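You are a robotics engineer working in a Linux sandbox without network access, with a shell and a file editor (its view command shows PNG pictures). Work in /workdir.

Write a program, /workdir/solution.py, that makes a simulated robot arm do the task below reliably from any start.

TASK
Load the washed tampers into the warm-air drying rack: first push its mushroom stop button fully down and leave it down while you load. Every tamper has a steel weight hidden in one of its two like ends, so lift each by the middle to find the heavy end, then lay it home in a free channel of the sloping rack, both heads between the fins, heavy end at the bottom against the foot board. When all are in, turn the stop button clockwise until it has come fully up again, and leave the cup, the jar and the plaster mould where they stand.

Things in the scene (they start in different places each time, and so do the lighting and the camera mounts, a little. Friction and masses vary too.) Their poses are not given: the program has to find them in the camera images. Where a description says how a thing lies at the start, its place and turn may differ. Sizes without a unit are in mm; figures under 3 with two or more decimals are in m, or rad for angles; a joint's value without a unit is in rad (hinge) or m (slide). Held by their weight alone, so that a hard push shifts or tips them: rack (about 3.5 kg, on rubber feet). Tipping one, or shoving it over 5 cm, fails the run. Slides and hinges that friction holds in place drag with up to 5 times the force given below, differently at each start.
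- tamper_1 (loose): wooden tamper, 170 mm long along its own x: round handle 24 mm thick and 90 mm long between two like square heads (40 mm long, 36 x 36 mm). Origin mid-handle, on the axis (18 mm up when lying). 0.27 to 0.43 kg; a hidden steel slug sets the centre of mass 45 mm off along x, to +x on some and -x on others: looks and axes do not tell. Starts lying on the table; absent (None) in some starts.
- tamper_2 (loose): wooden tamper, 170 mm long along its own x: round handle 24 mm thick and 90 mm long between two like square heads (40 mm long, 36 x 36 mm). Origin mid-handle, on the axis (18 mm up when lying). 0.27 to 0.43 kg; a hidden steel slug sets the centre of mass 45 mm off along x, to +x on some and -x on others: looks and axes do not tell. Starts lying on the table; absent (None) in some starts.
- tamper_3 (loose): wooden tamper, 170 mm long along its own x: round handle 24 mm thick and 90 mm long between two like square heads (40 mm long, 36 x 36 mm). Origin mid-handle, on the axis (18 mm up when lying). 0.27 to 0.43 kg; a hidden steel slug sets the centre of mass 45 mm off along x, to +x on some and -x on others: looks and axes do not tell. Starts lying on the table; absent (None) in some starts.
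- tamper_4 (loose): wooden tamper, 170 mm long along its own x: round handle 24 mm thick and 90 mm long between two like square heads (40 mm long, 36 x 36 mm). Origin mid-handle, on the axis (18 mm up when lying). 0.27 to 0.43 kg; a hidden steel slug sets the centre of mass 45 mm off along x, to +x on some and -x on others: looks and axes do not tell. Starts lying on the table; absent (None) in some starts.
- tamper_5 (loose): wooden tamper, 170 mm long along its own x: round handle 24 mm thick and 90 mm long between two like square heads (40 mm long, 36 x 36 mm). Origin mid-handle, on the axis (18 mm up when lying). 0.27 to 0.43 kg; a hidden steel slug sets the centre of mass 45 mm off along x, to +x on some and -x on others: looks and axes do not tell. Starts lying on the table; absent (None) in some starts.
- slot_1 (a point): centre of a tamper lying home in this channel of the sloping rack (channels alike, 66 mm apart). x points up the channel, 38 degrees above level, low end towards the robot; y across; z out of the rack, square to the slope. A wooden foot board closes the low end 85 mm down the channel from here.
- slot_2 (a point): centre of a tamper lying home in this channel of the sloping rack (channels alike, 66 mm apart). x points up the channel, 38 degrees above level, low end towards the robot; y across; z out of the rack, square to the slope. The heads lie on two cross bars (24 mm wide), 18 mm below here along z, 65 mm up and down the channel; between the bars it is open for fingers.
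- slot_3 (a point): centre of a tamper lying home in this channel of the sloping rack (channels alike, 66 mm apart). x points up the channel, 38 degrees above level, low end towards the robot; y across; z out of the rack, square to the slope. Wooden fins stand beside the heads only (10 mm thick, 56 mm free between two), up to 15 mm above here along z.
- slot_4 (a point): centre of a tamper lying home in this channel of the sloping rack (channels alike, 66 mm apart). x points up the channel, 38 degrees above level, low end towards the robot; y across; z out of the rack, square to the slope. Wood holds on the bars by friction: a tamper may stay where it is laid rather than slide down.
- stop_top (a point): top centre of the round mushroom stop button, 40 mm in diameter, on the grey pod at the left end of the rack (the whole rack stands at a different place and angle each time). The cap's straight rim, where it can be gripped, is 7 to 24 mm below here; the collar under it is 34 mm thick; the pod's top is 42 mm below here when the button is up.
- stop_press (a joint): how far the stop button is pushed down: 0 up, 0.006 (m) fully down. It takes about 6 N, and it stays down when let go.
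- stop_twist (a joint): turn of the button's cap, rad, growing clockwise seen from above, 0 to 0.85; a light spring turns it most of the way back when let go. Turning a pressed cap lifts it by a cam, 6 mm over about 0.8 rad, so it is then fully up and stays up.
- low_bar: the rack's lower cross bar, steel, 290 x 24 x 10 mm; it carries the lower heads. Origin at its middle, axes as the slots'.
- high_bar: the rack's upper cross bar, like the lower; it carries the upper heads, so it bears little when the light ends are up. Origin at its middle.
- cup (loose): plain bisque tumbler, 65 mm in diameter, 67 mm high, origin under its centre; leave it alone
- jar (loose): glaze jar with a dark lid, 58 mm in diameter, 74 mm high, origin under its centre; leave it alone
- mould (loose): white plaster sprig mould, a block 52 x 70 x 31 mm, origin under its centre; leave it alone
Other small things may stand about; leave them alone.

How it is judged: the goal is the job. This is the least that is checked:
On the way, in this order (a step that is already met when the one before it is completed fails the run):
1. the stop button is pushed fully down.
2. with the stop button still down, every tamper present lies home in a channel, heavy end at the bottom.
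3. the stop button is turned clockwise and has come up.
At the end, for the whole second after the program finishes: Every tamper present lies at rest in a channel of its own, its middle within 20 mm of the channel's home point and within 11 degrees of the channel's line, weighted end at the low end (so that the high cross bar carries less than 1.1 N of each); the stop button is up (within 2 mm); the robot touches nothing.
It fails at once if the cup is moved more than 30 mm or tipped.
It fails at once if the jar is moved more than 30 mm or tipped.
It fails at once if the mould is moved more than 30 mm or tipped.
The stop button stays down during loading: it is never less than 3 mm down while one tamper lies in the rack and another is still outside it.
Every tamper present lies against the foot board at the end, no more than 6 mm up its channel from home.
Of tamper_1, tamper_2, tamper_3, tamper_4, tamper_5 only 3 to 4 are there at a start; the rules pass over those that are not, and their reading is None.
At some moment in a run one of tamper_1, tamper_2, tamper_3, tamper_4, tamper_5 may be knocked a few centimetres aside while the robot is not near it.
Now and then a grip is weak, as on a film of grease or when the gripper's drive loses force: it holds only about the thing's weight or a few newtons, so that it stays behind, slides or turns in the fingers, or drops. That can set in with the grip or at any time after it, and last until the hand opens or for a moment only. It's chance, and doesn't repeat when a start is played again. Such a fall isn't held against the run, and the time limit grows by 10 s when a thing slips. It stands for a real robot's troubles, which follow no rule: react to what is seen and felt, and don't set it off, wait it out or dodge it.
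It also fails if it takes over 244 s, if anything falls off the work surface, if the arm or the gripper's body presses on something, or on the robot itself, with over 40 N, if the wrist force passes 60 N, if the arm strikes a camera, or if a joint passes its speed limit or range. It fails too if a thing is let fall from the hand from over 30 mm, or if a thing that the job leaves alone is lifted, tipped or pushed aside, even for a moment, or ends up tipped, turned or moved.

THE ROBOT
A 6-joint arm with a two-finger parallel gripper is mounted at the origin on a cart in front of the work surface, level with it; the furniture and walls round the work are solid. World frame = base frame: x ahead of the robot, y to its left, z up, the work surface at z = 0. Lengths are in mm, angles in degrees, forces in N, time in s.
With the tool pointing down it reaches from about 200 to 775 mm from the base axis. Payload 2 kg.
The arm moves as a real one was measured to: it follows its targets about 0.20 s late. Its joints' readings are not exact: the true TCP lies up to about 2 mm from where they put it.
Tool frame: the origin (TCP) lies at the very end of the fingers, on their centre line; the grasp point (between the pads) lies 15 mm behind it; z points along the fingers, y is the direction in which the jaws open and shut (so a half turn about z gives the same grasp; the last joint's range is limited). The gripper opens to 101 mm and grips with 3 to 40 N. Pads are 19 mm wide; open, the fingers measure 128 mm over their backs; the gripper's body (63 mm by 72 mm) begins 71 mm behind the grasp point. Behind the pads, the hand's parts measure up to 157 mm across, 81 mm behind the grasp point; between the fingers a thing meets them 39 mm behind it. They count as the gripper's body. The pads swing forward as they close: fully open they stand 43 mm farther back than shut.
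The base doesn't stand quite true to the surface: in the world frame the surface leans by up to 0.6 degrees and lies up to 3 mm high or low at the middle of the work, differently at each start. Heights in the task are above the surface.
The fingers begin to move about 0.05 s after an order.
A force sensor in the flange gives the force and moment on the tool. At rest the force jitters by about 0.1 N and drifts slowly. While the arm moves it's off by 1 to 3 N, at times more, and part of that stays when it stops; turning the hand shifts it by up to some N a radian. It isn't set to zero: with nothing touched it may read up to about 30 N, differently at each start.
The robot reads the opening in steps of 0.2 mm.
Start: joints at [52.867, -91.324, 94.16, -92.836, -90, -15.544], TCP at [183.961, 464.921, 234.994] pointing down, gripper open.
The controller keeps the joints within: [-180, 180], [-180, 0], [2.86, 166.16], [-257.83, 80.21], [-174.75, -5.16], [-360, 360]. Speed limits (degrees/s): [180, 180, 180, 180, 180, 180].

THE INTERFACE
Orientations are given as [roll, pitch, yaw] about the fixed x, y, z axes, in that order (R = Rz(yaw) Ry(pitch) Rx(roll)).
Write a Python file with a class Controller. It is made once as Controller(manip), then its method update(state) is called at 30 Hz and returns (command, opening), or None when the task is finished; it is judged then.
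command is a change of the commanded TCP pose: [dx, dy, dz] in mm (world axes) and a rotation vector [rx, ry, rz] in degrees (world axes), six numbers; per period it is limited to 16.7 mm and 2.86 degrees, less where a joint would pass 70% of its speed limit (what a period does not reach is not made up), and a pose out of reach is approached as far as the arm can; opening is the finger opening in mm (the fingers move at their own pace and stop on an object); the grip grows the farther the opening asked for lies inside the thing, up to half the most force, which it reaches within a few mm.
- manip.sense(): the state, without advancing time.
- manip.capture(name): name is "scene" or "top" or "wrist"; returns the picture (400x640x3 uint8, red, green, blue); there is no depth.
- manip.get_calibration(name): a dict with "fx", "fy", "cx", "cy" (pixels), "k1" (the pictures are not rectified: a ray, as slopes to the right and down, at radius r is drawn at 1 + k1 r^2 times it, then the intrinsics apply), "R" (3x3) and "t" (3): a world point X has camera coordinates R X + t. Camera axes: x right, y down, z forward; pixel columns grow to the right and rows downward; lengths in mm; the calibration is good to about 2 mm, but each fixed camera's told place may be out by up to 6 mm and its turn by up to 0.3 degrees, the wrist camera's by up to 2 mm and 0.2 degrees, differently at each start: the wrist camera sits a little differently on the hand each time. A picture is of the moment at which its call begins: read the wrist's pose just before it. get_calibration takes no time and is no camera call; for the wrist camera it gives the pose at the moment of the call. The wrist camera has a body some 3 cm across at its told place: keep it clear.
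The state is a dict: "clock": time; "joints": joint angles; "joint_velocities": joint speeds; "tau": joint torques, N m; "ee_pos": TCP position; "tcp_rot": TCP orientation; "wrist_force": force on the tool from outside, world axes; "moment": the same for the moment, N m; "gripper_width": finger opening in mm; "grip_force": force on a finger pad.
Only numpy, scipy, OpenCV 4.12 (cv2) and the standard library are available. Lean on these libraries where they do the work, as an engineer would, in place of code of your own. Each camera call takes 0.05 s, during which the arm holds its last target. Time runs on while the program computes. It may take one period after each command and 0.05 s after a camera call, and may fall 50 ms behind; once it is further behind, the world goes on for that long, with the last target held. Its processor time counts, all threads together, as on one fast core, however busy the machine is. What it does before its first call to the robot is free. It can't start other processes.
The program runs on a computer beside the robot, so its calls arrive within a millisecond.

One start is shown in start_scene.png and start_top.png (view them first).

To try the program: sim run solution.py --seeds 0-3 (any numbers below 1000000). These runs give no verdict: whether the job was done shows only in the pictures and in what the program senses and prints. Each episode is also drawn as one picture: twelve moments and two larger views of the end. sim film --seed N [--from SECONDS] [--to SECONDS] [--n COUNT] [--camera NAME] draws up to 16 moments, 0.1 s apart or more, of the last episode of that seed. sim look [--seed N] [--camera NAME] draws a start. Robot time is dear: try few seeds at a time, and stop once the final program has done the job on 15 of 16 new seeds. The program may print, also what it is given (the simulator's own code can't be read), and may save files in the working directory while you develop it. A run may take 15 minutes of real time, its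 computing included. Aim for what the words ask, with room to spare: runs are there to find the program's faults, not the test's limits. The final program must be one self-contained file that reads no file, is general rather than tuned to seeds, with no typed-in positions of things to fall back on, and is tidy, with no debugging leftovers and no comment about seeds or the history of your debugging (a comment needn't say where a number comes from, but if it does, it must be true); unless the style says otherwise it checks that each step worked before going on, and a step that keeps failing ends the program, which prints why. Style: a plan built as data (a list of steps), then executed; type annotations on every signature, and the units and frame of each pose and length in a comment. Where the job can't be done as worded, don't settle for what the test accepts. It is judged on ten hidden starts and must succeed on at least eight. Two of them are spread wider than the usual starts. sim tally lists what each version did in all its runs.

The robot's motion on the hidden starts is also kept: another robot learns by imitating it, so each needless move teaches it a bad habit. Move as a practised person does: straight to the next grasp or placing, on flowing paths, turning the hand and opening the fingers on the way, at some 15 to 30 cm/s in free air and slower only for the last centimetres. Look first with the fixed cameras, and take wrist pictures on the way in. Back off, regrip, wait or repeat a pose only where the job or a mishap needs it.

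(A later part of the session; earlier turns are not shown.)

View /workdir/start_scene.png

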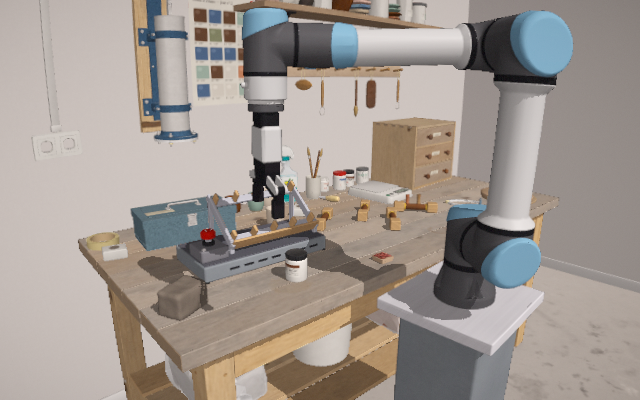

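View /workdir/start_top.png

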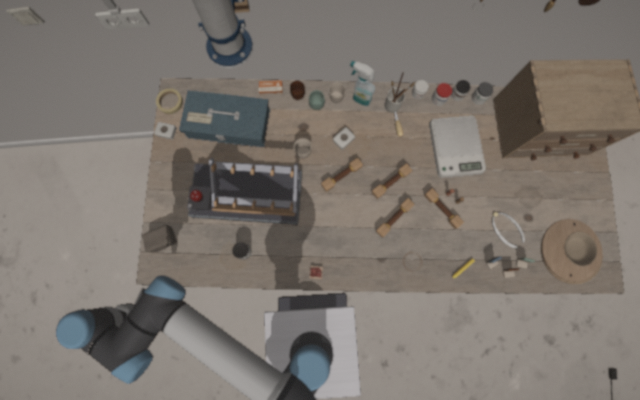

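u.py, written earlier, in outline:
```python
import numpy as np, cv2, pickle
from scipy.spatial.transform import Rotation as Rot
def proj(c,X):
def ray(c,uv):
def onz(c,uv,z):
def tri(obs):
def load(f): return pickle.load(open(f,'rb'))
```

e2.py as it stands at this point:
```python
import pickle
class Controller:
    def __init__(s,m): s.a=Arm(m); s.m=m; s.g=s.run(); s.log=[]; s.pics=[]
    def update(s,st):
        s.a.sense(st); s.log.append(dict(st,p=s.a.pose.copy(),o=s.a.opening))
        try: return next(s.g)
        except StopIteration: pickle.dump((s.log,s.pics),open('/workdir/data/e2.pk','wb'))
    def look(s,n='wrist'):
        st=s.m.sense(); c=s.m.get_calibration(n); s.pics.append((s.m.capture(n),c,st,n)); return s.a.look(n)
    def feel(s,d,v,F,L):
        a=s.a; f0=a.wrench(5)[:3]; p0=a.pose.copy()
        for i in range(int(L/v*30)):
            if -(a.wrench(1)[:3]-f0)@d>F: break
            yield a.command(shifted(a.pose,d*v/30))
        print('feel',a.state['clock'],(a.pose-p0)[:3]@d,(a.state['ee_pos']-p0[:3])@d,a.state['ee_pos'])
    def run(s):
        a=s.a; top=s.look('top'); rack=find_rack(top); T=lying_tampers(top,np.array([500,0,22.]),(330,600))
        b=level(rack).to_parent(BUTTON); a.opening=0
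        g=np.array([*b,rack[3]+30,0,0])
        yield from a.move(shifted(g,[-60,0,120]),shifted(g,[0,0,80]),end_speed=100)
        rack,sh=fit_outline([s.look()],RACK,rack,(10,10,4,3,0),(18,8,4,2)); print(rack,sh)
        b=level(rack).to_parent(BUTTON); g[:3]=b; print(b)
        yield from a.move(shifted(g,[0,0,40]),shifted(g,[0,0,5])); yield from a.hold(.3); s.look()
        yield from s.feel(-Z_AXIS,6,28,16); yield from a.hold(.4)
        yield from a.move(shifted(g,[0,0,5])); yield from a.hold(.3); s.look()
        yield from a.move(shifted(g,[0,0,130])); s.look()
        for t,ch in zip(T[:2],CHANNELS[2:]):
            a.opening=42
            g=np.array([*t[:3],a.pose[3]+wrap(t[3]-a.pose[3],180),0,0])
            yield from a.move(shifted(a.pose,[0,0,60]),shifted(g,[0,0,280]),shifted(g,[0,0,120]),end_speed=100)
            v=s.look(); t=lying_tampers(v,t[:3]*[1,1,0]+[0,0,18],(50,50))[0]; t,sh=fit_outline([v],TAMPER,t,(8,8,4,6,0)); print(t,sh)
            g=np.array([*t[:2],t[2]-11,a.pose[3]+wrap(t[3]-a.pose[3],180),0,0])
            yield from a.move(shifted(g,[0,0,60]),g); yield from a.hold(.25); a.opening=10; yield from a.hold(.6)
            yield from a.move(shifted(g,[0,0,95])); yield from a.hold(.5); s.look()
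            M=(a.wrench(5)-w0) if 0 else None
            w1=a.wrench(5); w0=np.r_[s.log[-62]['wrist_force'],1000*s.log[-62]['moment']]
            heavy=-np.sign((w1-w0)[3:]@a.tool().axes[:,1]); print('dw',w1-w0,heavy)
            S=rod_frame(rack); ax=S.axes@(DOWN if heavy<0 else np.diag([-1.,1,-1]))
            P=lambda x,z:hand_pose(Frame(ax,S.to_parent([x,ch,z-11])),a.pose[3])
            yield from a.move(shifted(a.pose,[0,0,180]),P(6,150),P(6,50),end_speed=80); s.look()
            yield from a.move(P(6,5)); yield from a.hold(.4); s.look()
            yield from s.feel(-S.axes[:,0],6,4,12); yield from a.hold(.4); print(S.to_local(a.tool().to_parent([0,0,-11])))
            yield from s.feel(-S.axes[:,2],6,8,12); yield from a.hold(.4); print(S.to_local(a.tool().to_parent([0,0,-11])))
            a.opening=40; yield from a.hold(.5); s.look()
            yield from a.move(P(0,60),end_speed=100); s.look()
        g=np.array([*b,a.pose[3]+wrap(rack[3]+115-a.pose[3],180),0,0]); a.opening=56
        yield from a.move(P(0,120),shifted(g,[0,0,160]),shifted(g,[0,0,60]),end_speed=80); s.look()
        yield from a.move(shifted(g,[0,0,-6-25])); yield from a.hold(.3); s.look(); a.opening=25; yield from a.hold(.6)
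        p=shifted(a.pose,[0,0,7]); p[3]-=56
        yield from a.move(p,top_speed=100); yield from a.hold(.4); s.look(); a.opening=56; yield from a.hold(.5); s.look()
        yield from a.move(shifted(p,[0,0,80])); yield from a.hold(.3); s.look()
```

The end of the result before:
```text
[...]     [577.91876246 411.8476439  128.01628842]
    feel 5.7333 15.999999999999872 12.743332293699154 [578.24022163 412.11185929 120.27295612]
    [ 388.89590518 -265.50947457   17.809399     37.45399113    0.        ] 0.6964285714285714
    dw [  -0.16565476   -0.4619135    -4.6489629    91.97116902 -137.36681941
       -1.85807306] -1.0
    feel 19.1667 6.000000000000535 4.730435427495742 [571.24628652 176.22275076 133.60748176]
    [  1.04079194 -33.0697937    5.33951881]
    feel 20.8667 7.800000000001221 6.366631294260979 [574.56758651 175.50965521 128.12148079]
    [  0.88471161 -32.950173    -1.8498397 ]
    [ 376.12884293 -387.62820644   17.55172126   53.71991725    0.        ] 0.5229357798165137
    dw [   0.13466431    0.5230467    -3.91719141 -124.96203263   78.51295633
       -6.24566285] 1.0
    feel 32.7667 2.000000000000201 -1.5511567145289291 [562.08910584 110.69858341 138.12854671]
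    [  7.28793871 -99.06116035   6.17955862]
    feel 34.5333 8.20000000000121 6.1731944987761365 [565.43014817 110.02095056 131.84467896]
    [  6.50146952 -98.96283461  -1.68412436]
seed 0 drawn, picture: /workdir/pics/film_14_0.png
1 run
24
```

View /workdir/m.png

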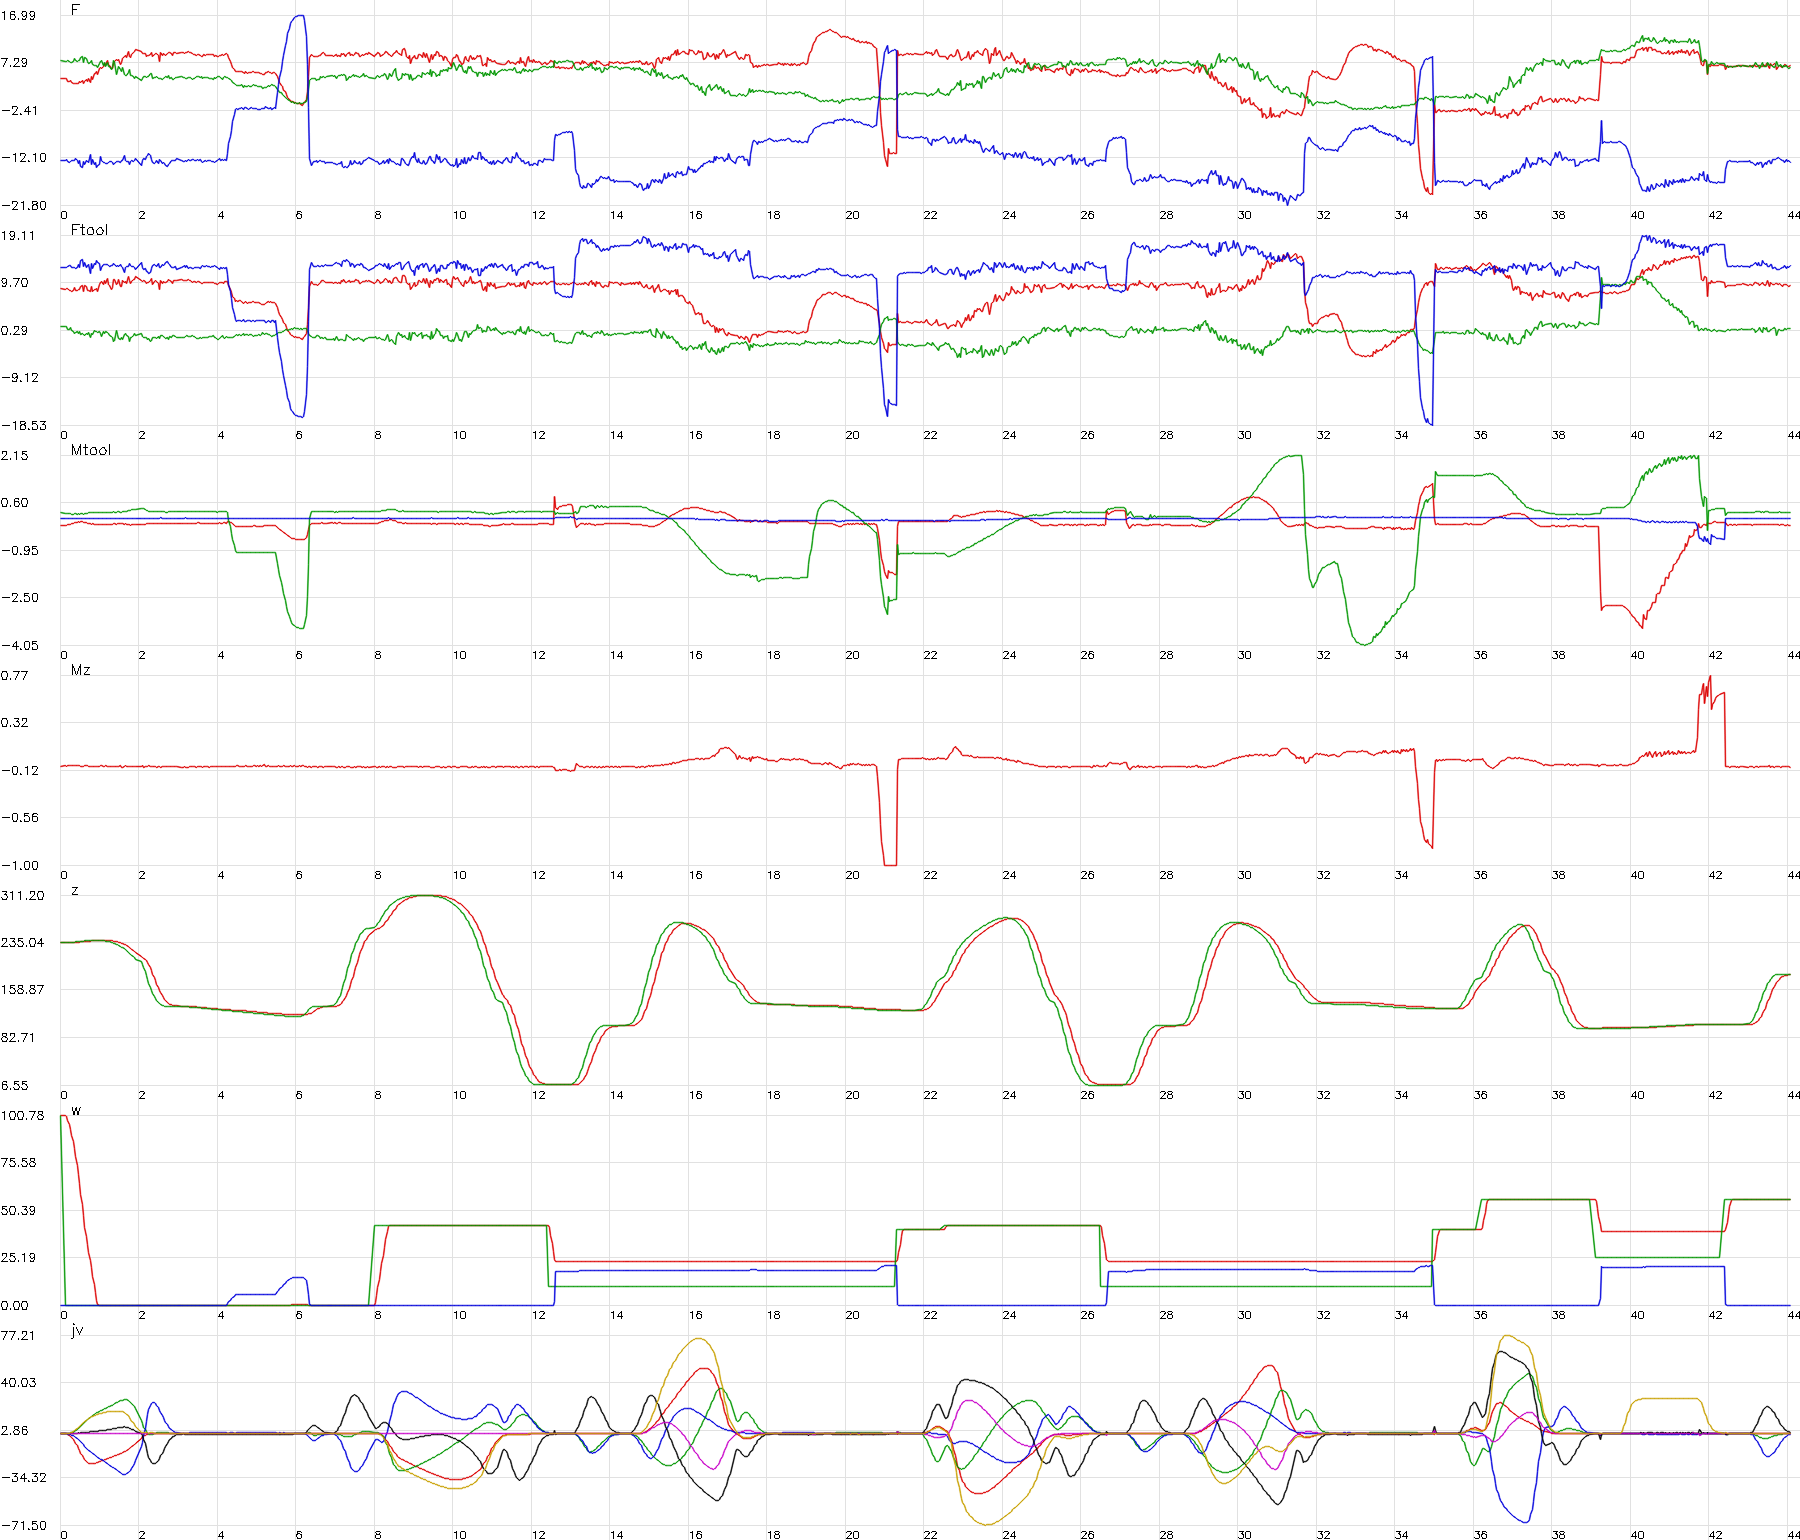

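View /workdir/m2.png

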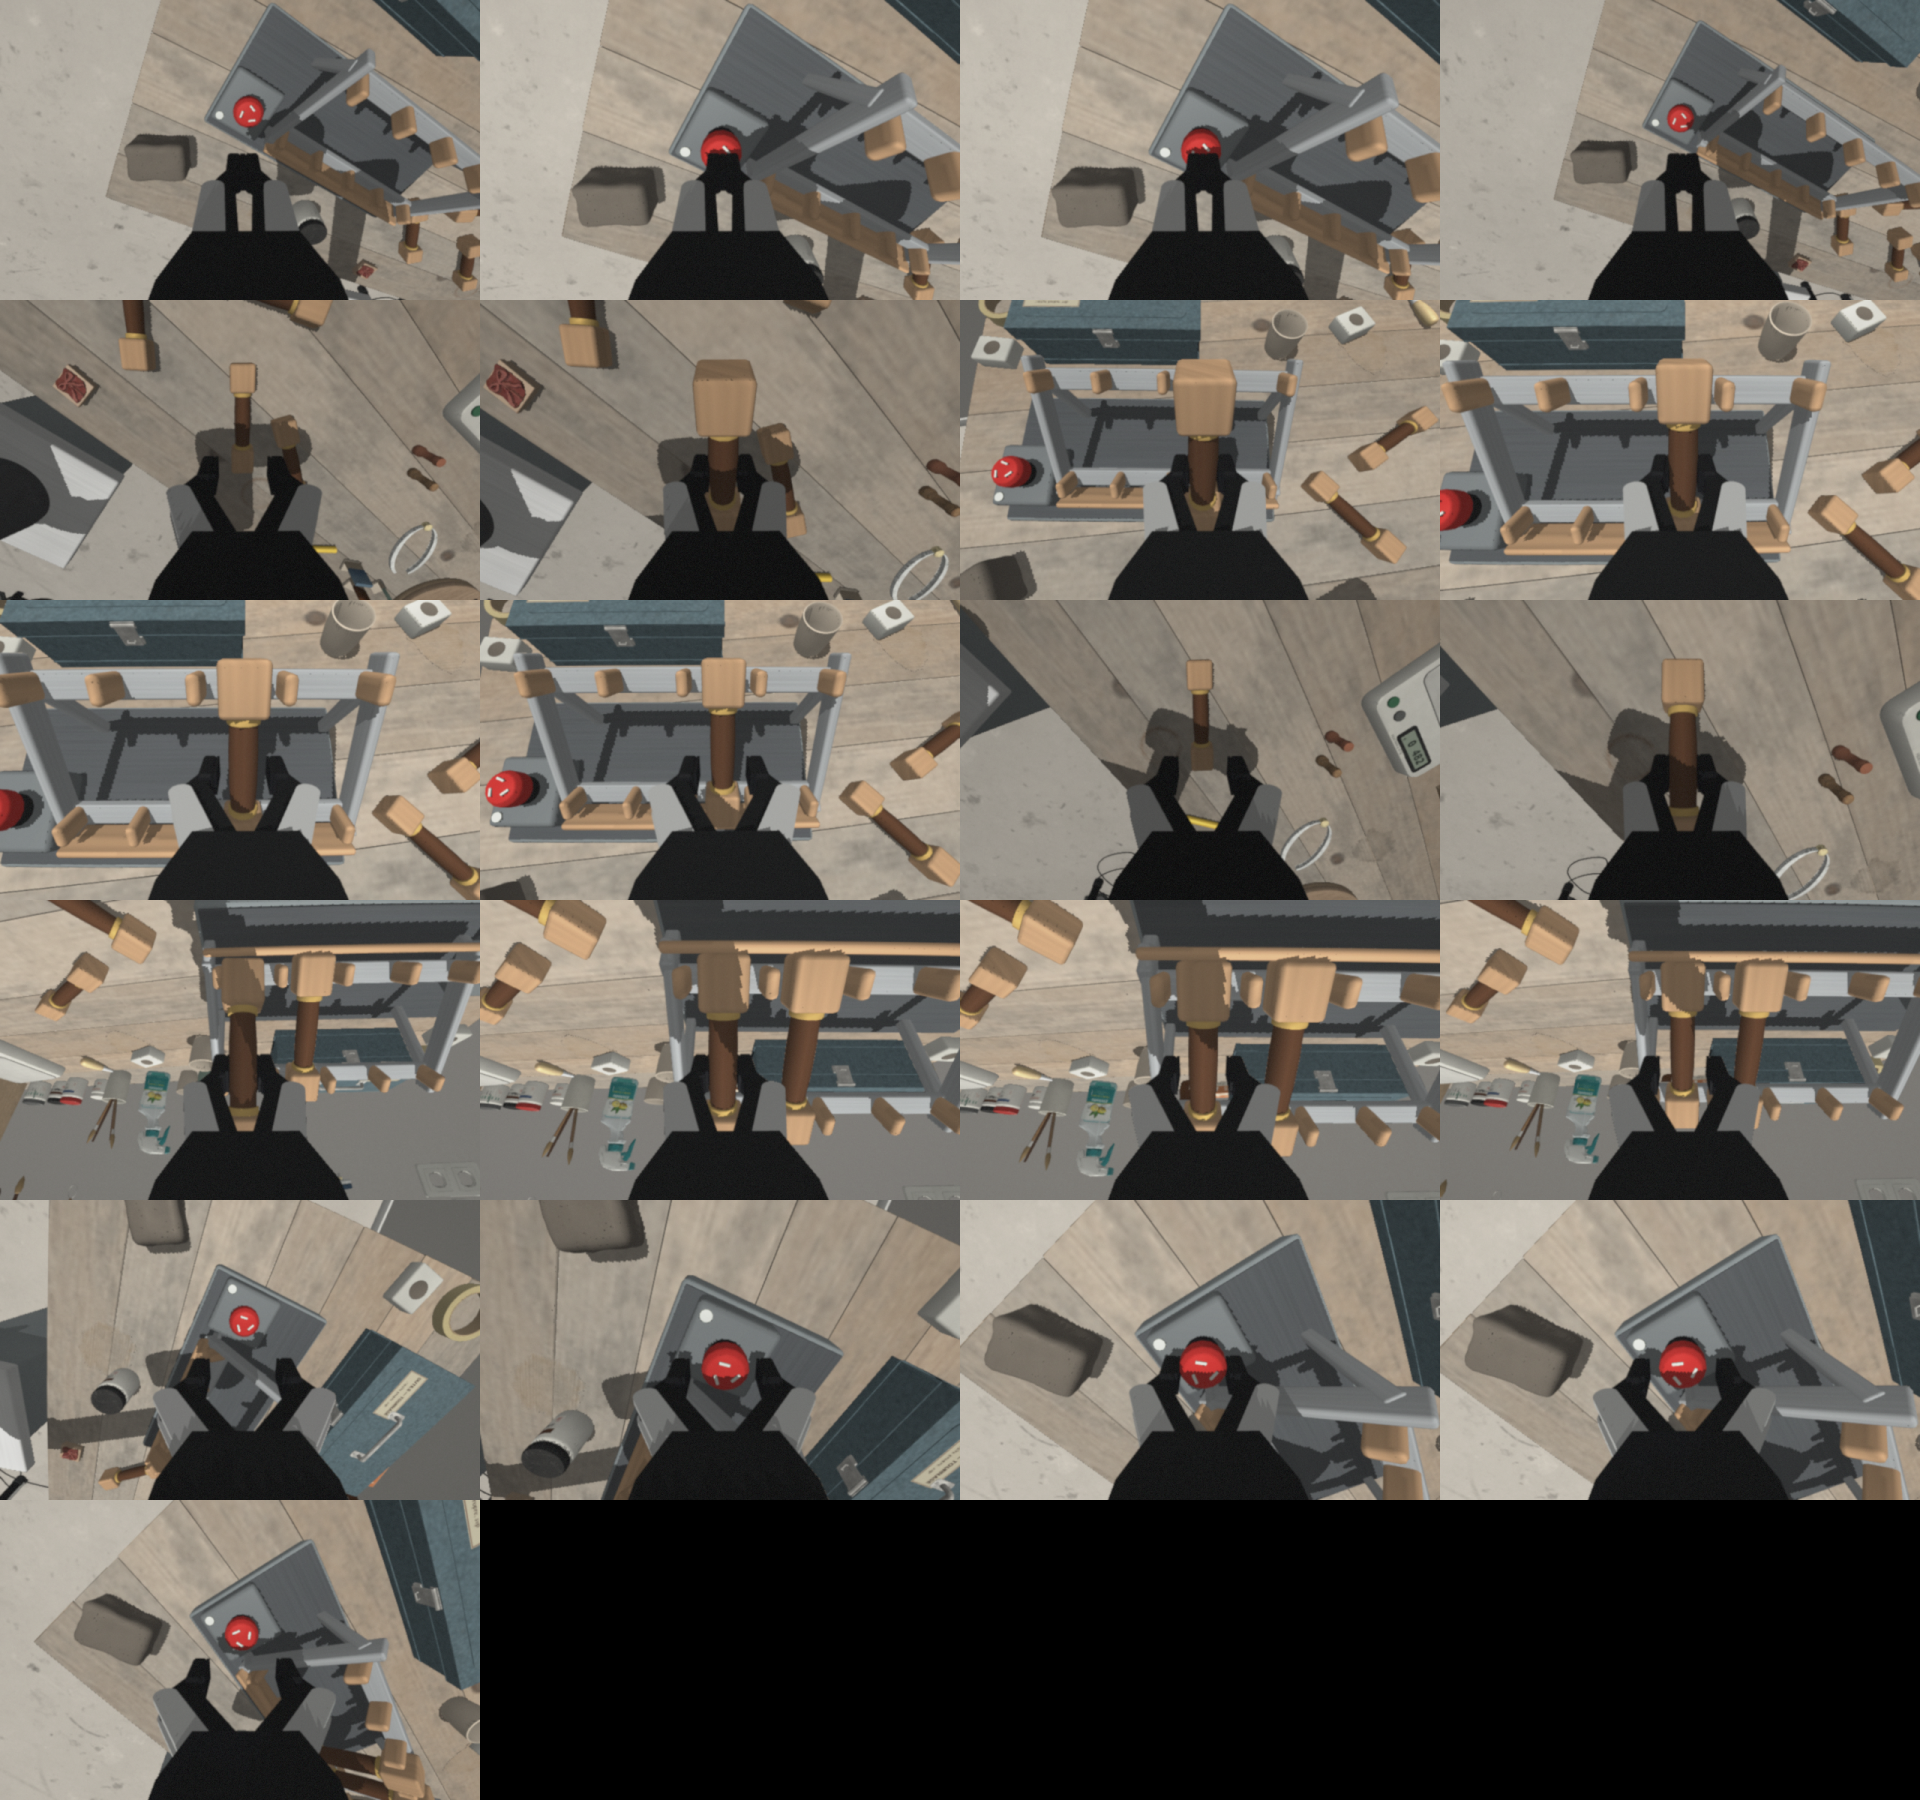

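```bash
cd /workdir; cat > t4.py <<'E'
from u import *
exec(open('p1.py').read()+open('p2.py').read()+open('p3.py').read())
log,P=load('data/e2.pk');g=lambda k:np.array([l[k] for l in log]);t=g('clock')
class M:
    def __init__(s,p): s.p=p
    def sense(s): return s.p[2]
    def capture(s,n): return s.p[0]
    def get_calibration(s,n): return s.p[1]
def draw(v,im,parts,fr,k):
    for p in parts:
        h=cv2.convexHull((v.project(fr.to_parent(p.points))*k+(k-1)/2).astype('float32'))
        cv2.polylines(im,[np.round(h*8).astype('int32')],True,(0,255,0),1,cv2.LINE_AA,3)
I=[]
for i in (6,7,8,9,10,12,13,14,15,16):
    a=Arm(M(P[i]));v=a.look('wrist');T=a.tool();H=Frame(T.axes@DOWN,T.origin)
    fo=lambda p:Frame(H.axes@rod_frame(p).axes,H.to_parent(p[:3]))
    poses=np.array([[x,0,z,0,r] for x in range(-12,13,3) for z in ((11,) if i not in (10,16) else range(-40,0,4)) for r in range(-40,41,3)],float)
    sc=likeness(v,H.to_parent(placed(poses,TAMPER_PROBES)));p=poses[sc.argmax()]
    q,sh=fit_outline([v],TAMPER,p,(8,2,3,2,12),(10,6,4,2),fo);print(i,P[i][2]['clock'],p,sc.max().round(3),q.round(1),round(sh,2))
    im=cv2.resize(P[i][0][...,::-1]*np.where(v.features[...,2:]>0,1,.6),None,fx=2,fy=2).astype('uint8');draw(v,im,TAMPER,fo(q),2);I.append(im[100:680,460:840])
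cv2.imwrite('m2.png',np.vstack([np.hstack(I[:5]),np.hstack(I[5:])]))
R=Rot.from_euler('xyz',g('tcp_rot'),degrees=True);F=R.inv().apply(g('wrist_force'));Mo=R.inv().apply(g('moment'));E=R.inv().apply(g('p')[:,:3]-g('ee_pos'))
S=[]
for a,b in ((3.8,6.5),(12.3,15.2),(18.5,21.6),(26.3,29.2),(38.8,43)):
    k=(t>a)&(t<b);S+=[('F',t[k],F[k]),('err' if a not in (12.3,26.3) else 'My',t[k],E[k].clip(-5,5) if a not in (12.3,26.3) else Mo[k,1])]
plot(S,H=170)
print(g('gripper_width')[(t>12)&(t<22)][::8],g('grip_force')[(t>12)&(t<22)][::8])
E
python3 t4.py
```

View /workdir/m.png

View /workdir/m2.png

```text
6 14.3667 [ -6.   0.  11.   0. -16.] 0.163 [-0.2 -0.7 11.5  0.5 -0.3] 0.15
7 17.0667 [-9.  0. 11.  0.  8.] 0.221 [-0.4 -0.9 11.2 -0.1 15.2] 0.4
8 18.0667 [ -3.   0.  11.   0. -40.] 0.149 [-0.7 -0.8 11.6 -0.1  1.5] 0.33
9 21.7667 [  3.   0.  11.   0. -40.] 0.176 [ 0.5 -1.  12.4 -0.3 -3.6] 0.5
10 22.4 [-12.   0. -32.   0. -22.] 0.19 [ -0.5  -1.1 -29.7  -0.1  -4.3] 0.54
12 28.4333 [ -6.   0.  11.   0. -13.] 0.168 [  4.4  -0.7   9.4   0.  -30.6] 0.34
13 31.3333 [ -6.   0.  11.   0. -16.] 0.149 [  3.4  -0.5   9.2  -0.  -27.1] 0.3
14 32.3333 [-9.  0. 11.  0.  8.] 0.158 [-6.2 -0.1 10.4 -0.5 -4.1] 0.17
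15 35.4333 [-6.  0. 11.  0. 35.] 0.08 [-11.2  -0.3  10.5  -1.   30.2] 0.09
16 36.0667 [ -6.   0. -24.   0. -37.] 0.119 [ -3.   -0.5 -24.3  -0.2  -2.3] 0.42
[41.964 41.964 28.548 22.932 22.932 22.932 22.932 22.932 22.932 22.932
 22.932 22.932 22.932 22.932 22.932 22.932 22.932 22.932 22.932 22.932
 22.932 22.932 22.932 22.932 22.932 22.932 22.932 22.932 22.932 22.932
 22.932 22.932 22.932 22.932 32.136 39.936] [ 0.          0.          0.         17.84606159 17.5390166  18.20640385
 18.33041757 18.35377604 18.35802108 18.36134523 18.34169537 18.31649512
 18.32591683 18.35190564 18.35146129 18.35500896 18.36354464 18.37614208
 18.38445514 18.38305324 18.40562046 18.53489041 18.53351176 18.53212148
 18.53425741 18.53416353 18.43528658 18.42765391 18.47519785 18.50579113
 18.50242943 18.51147473 19.52060312 20.95745802  0.          0.        ]
```

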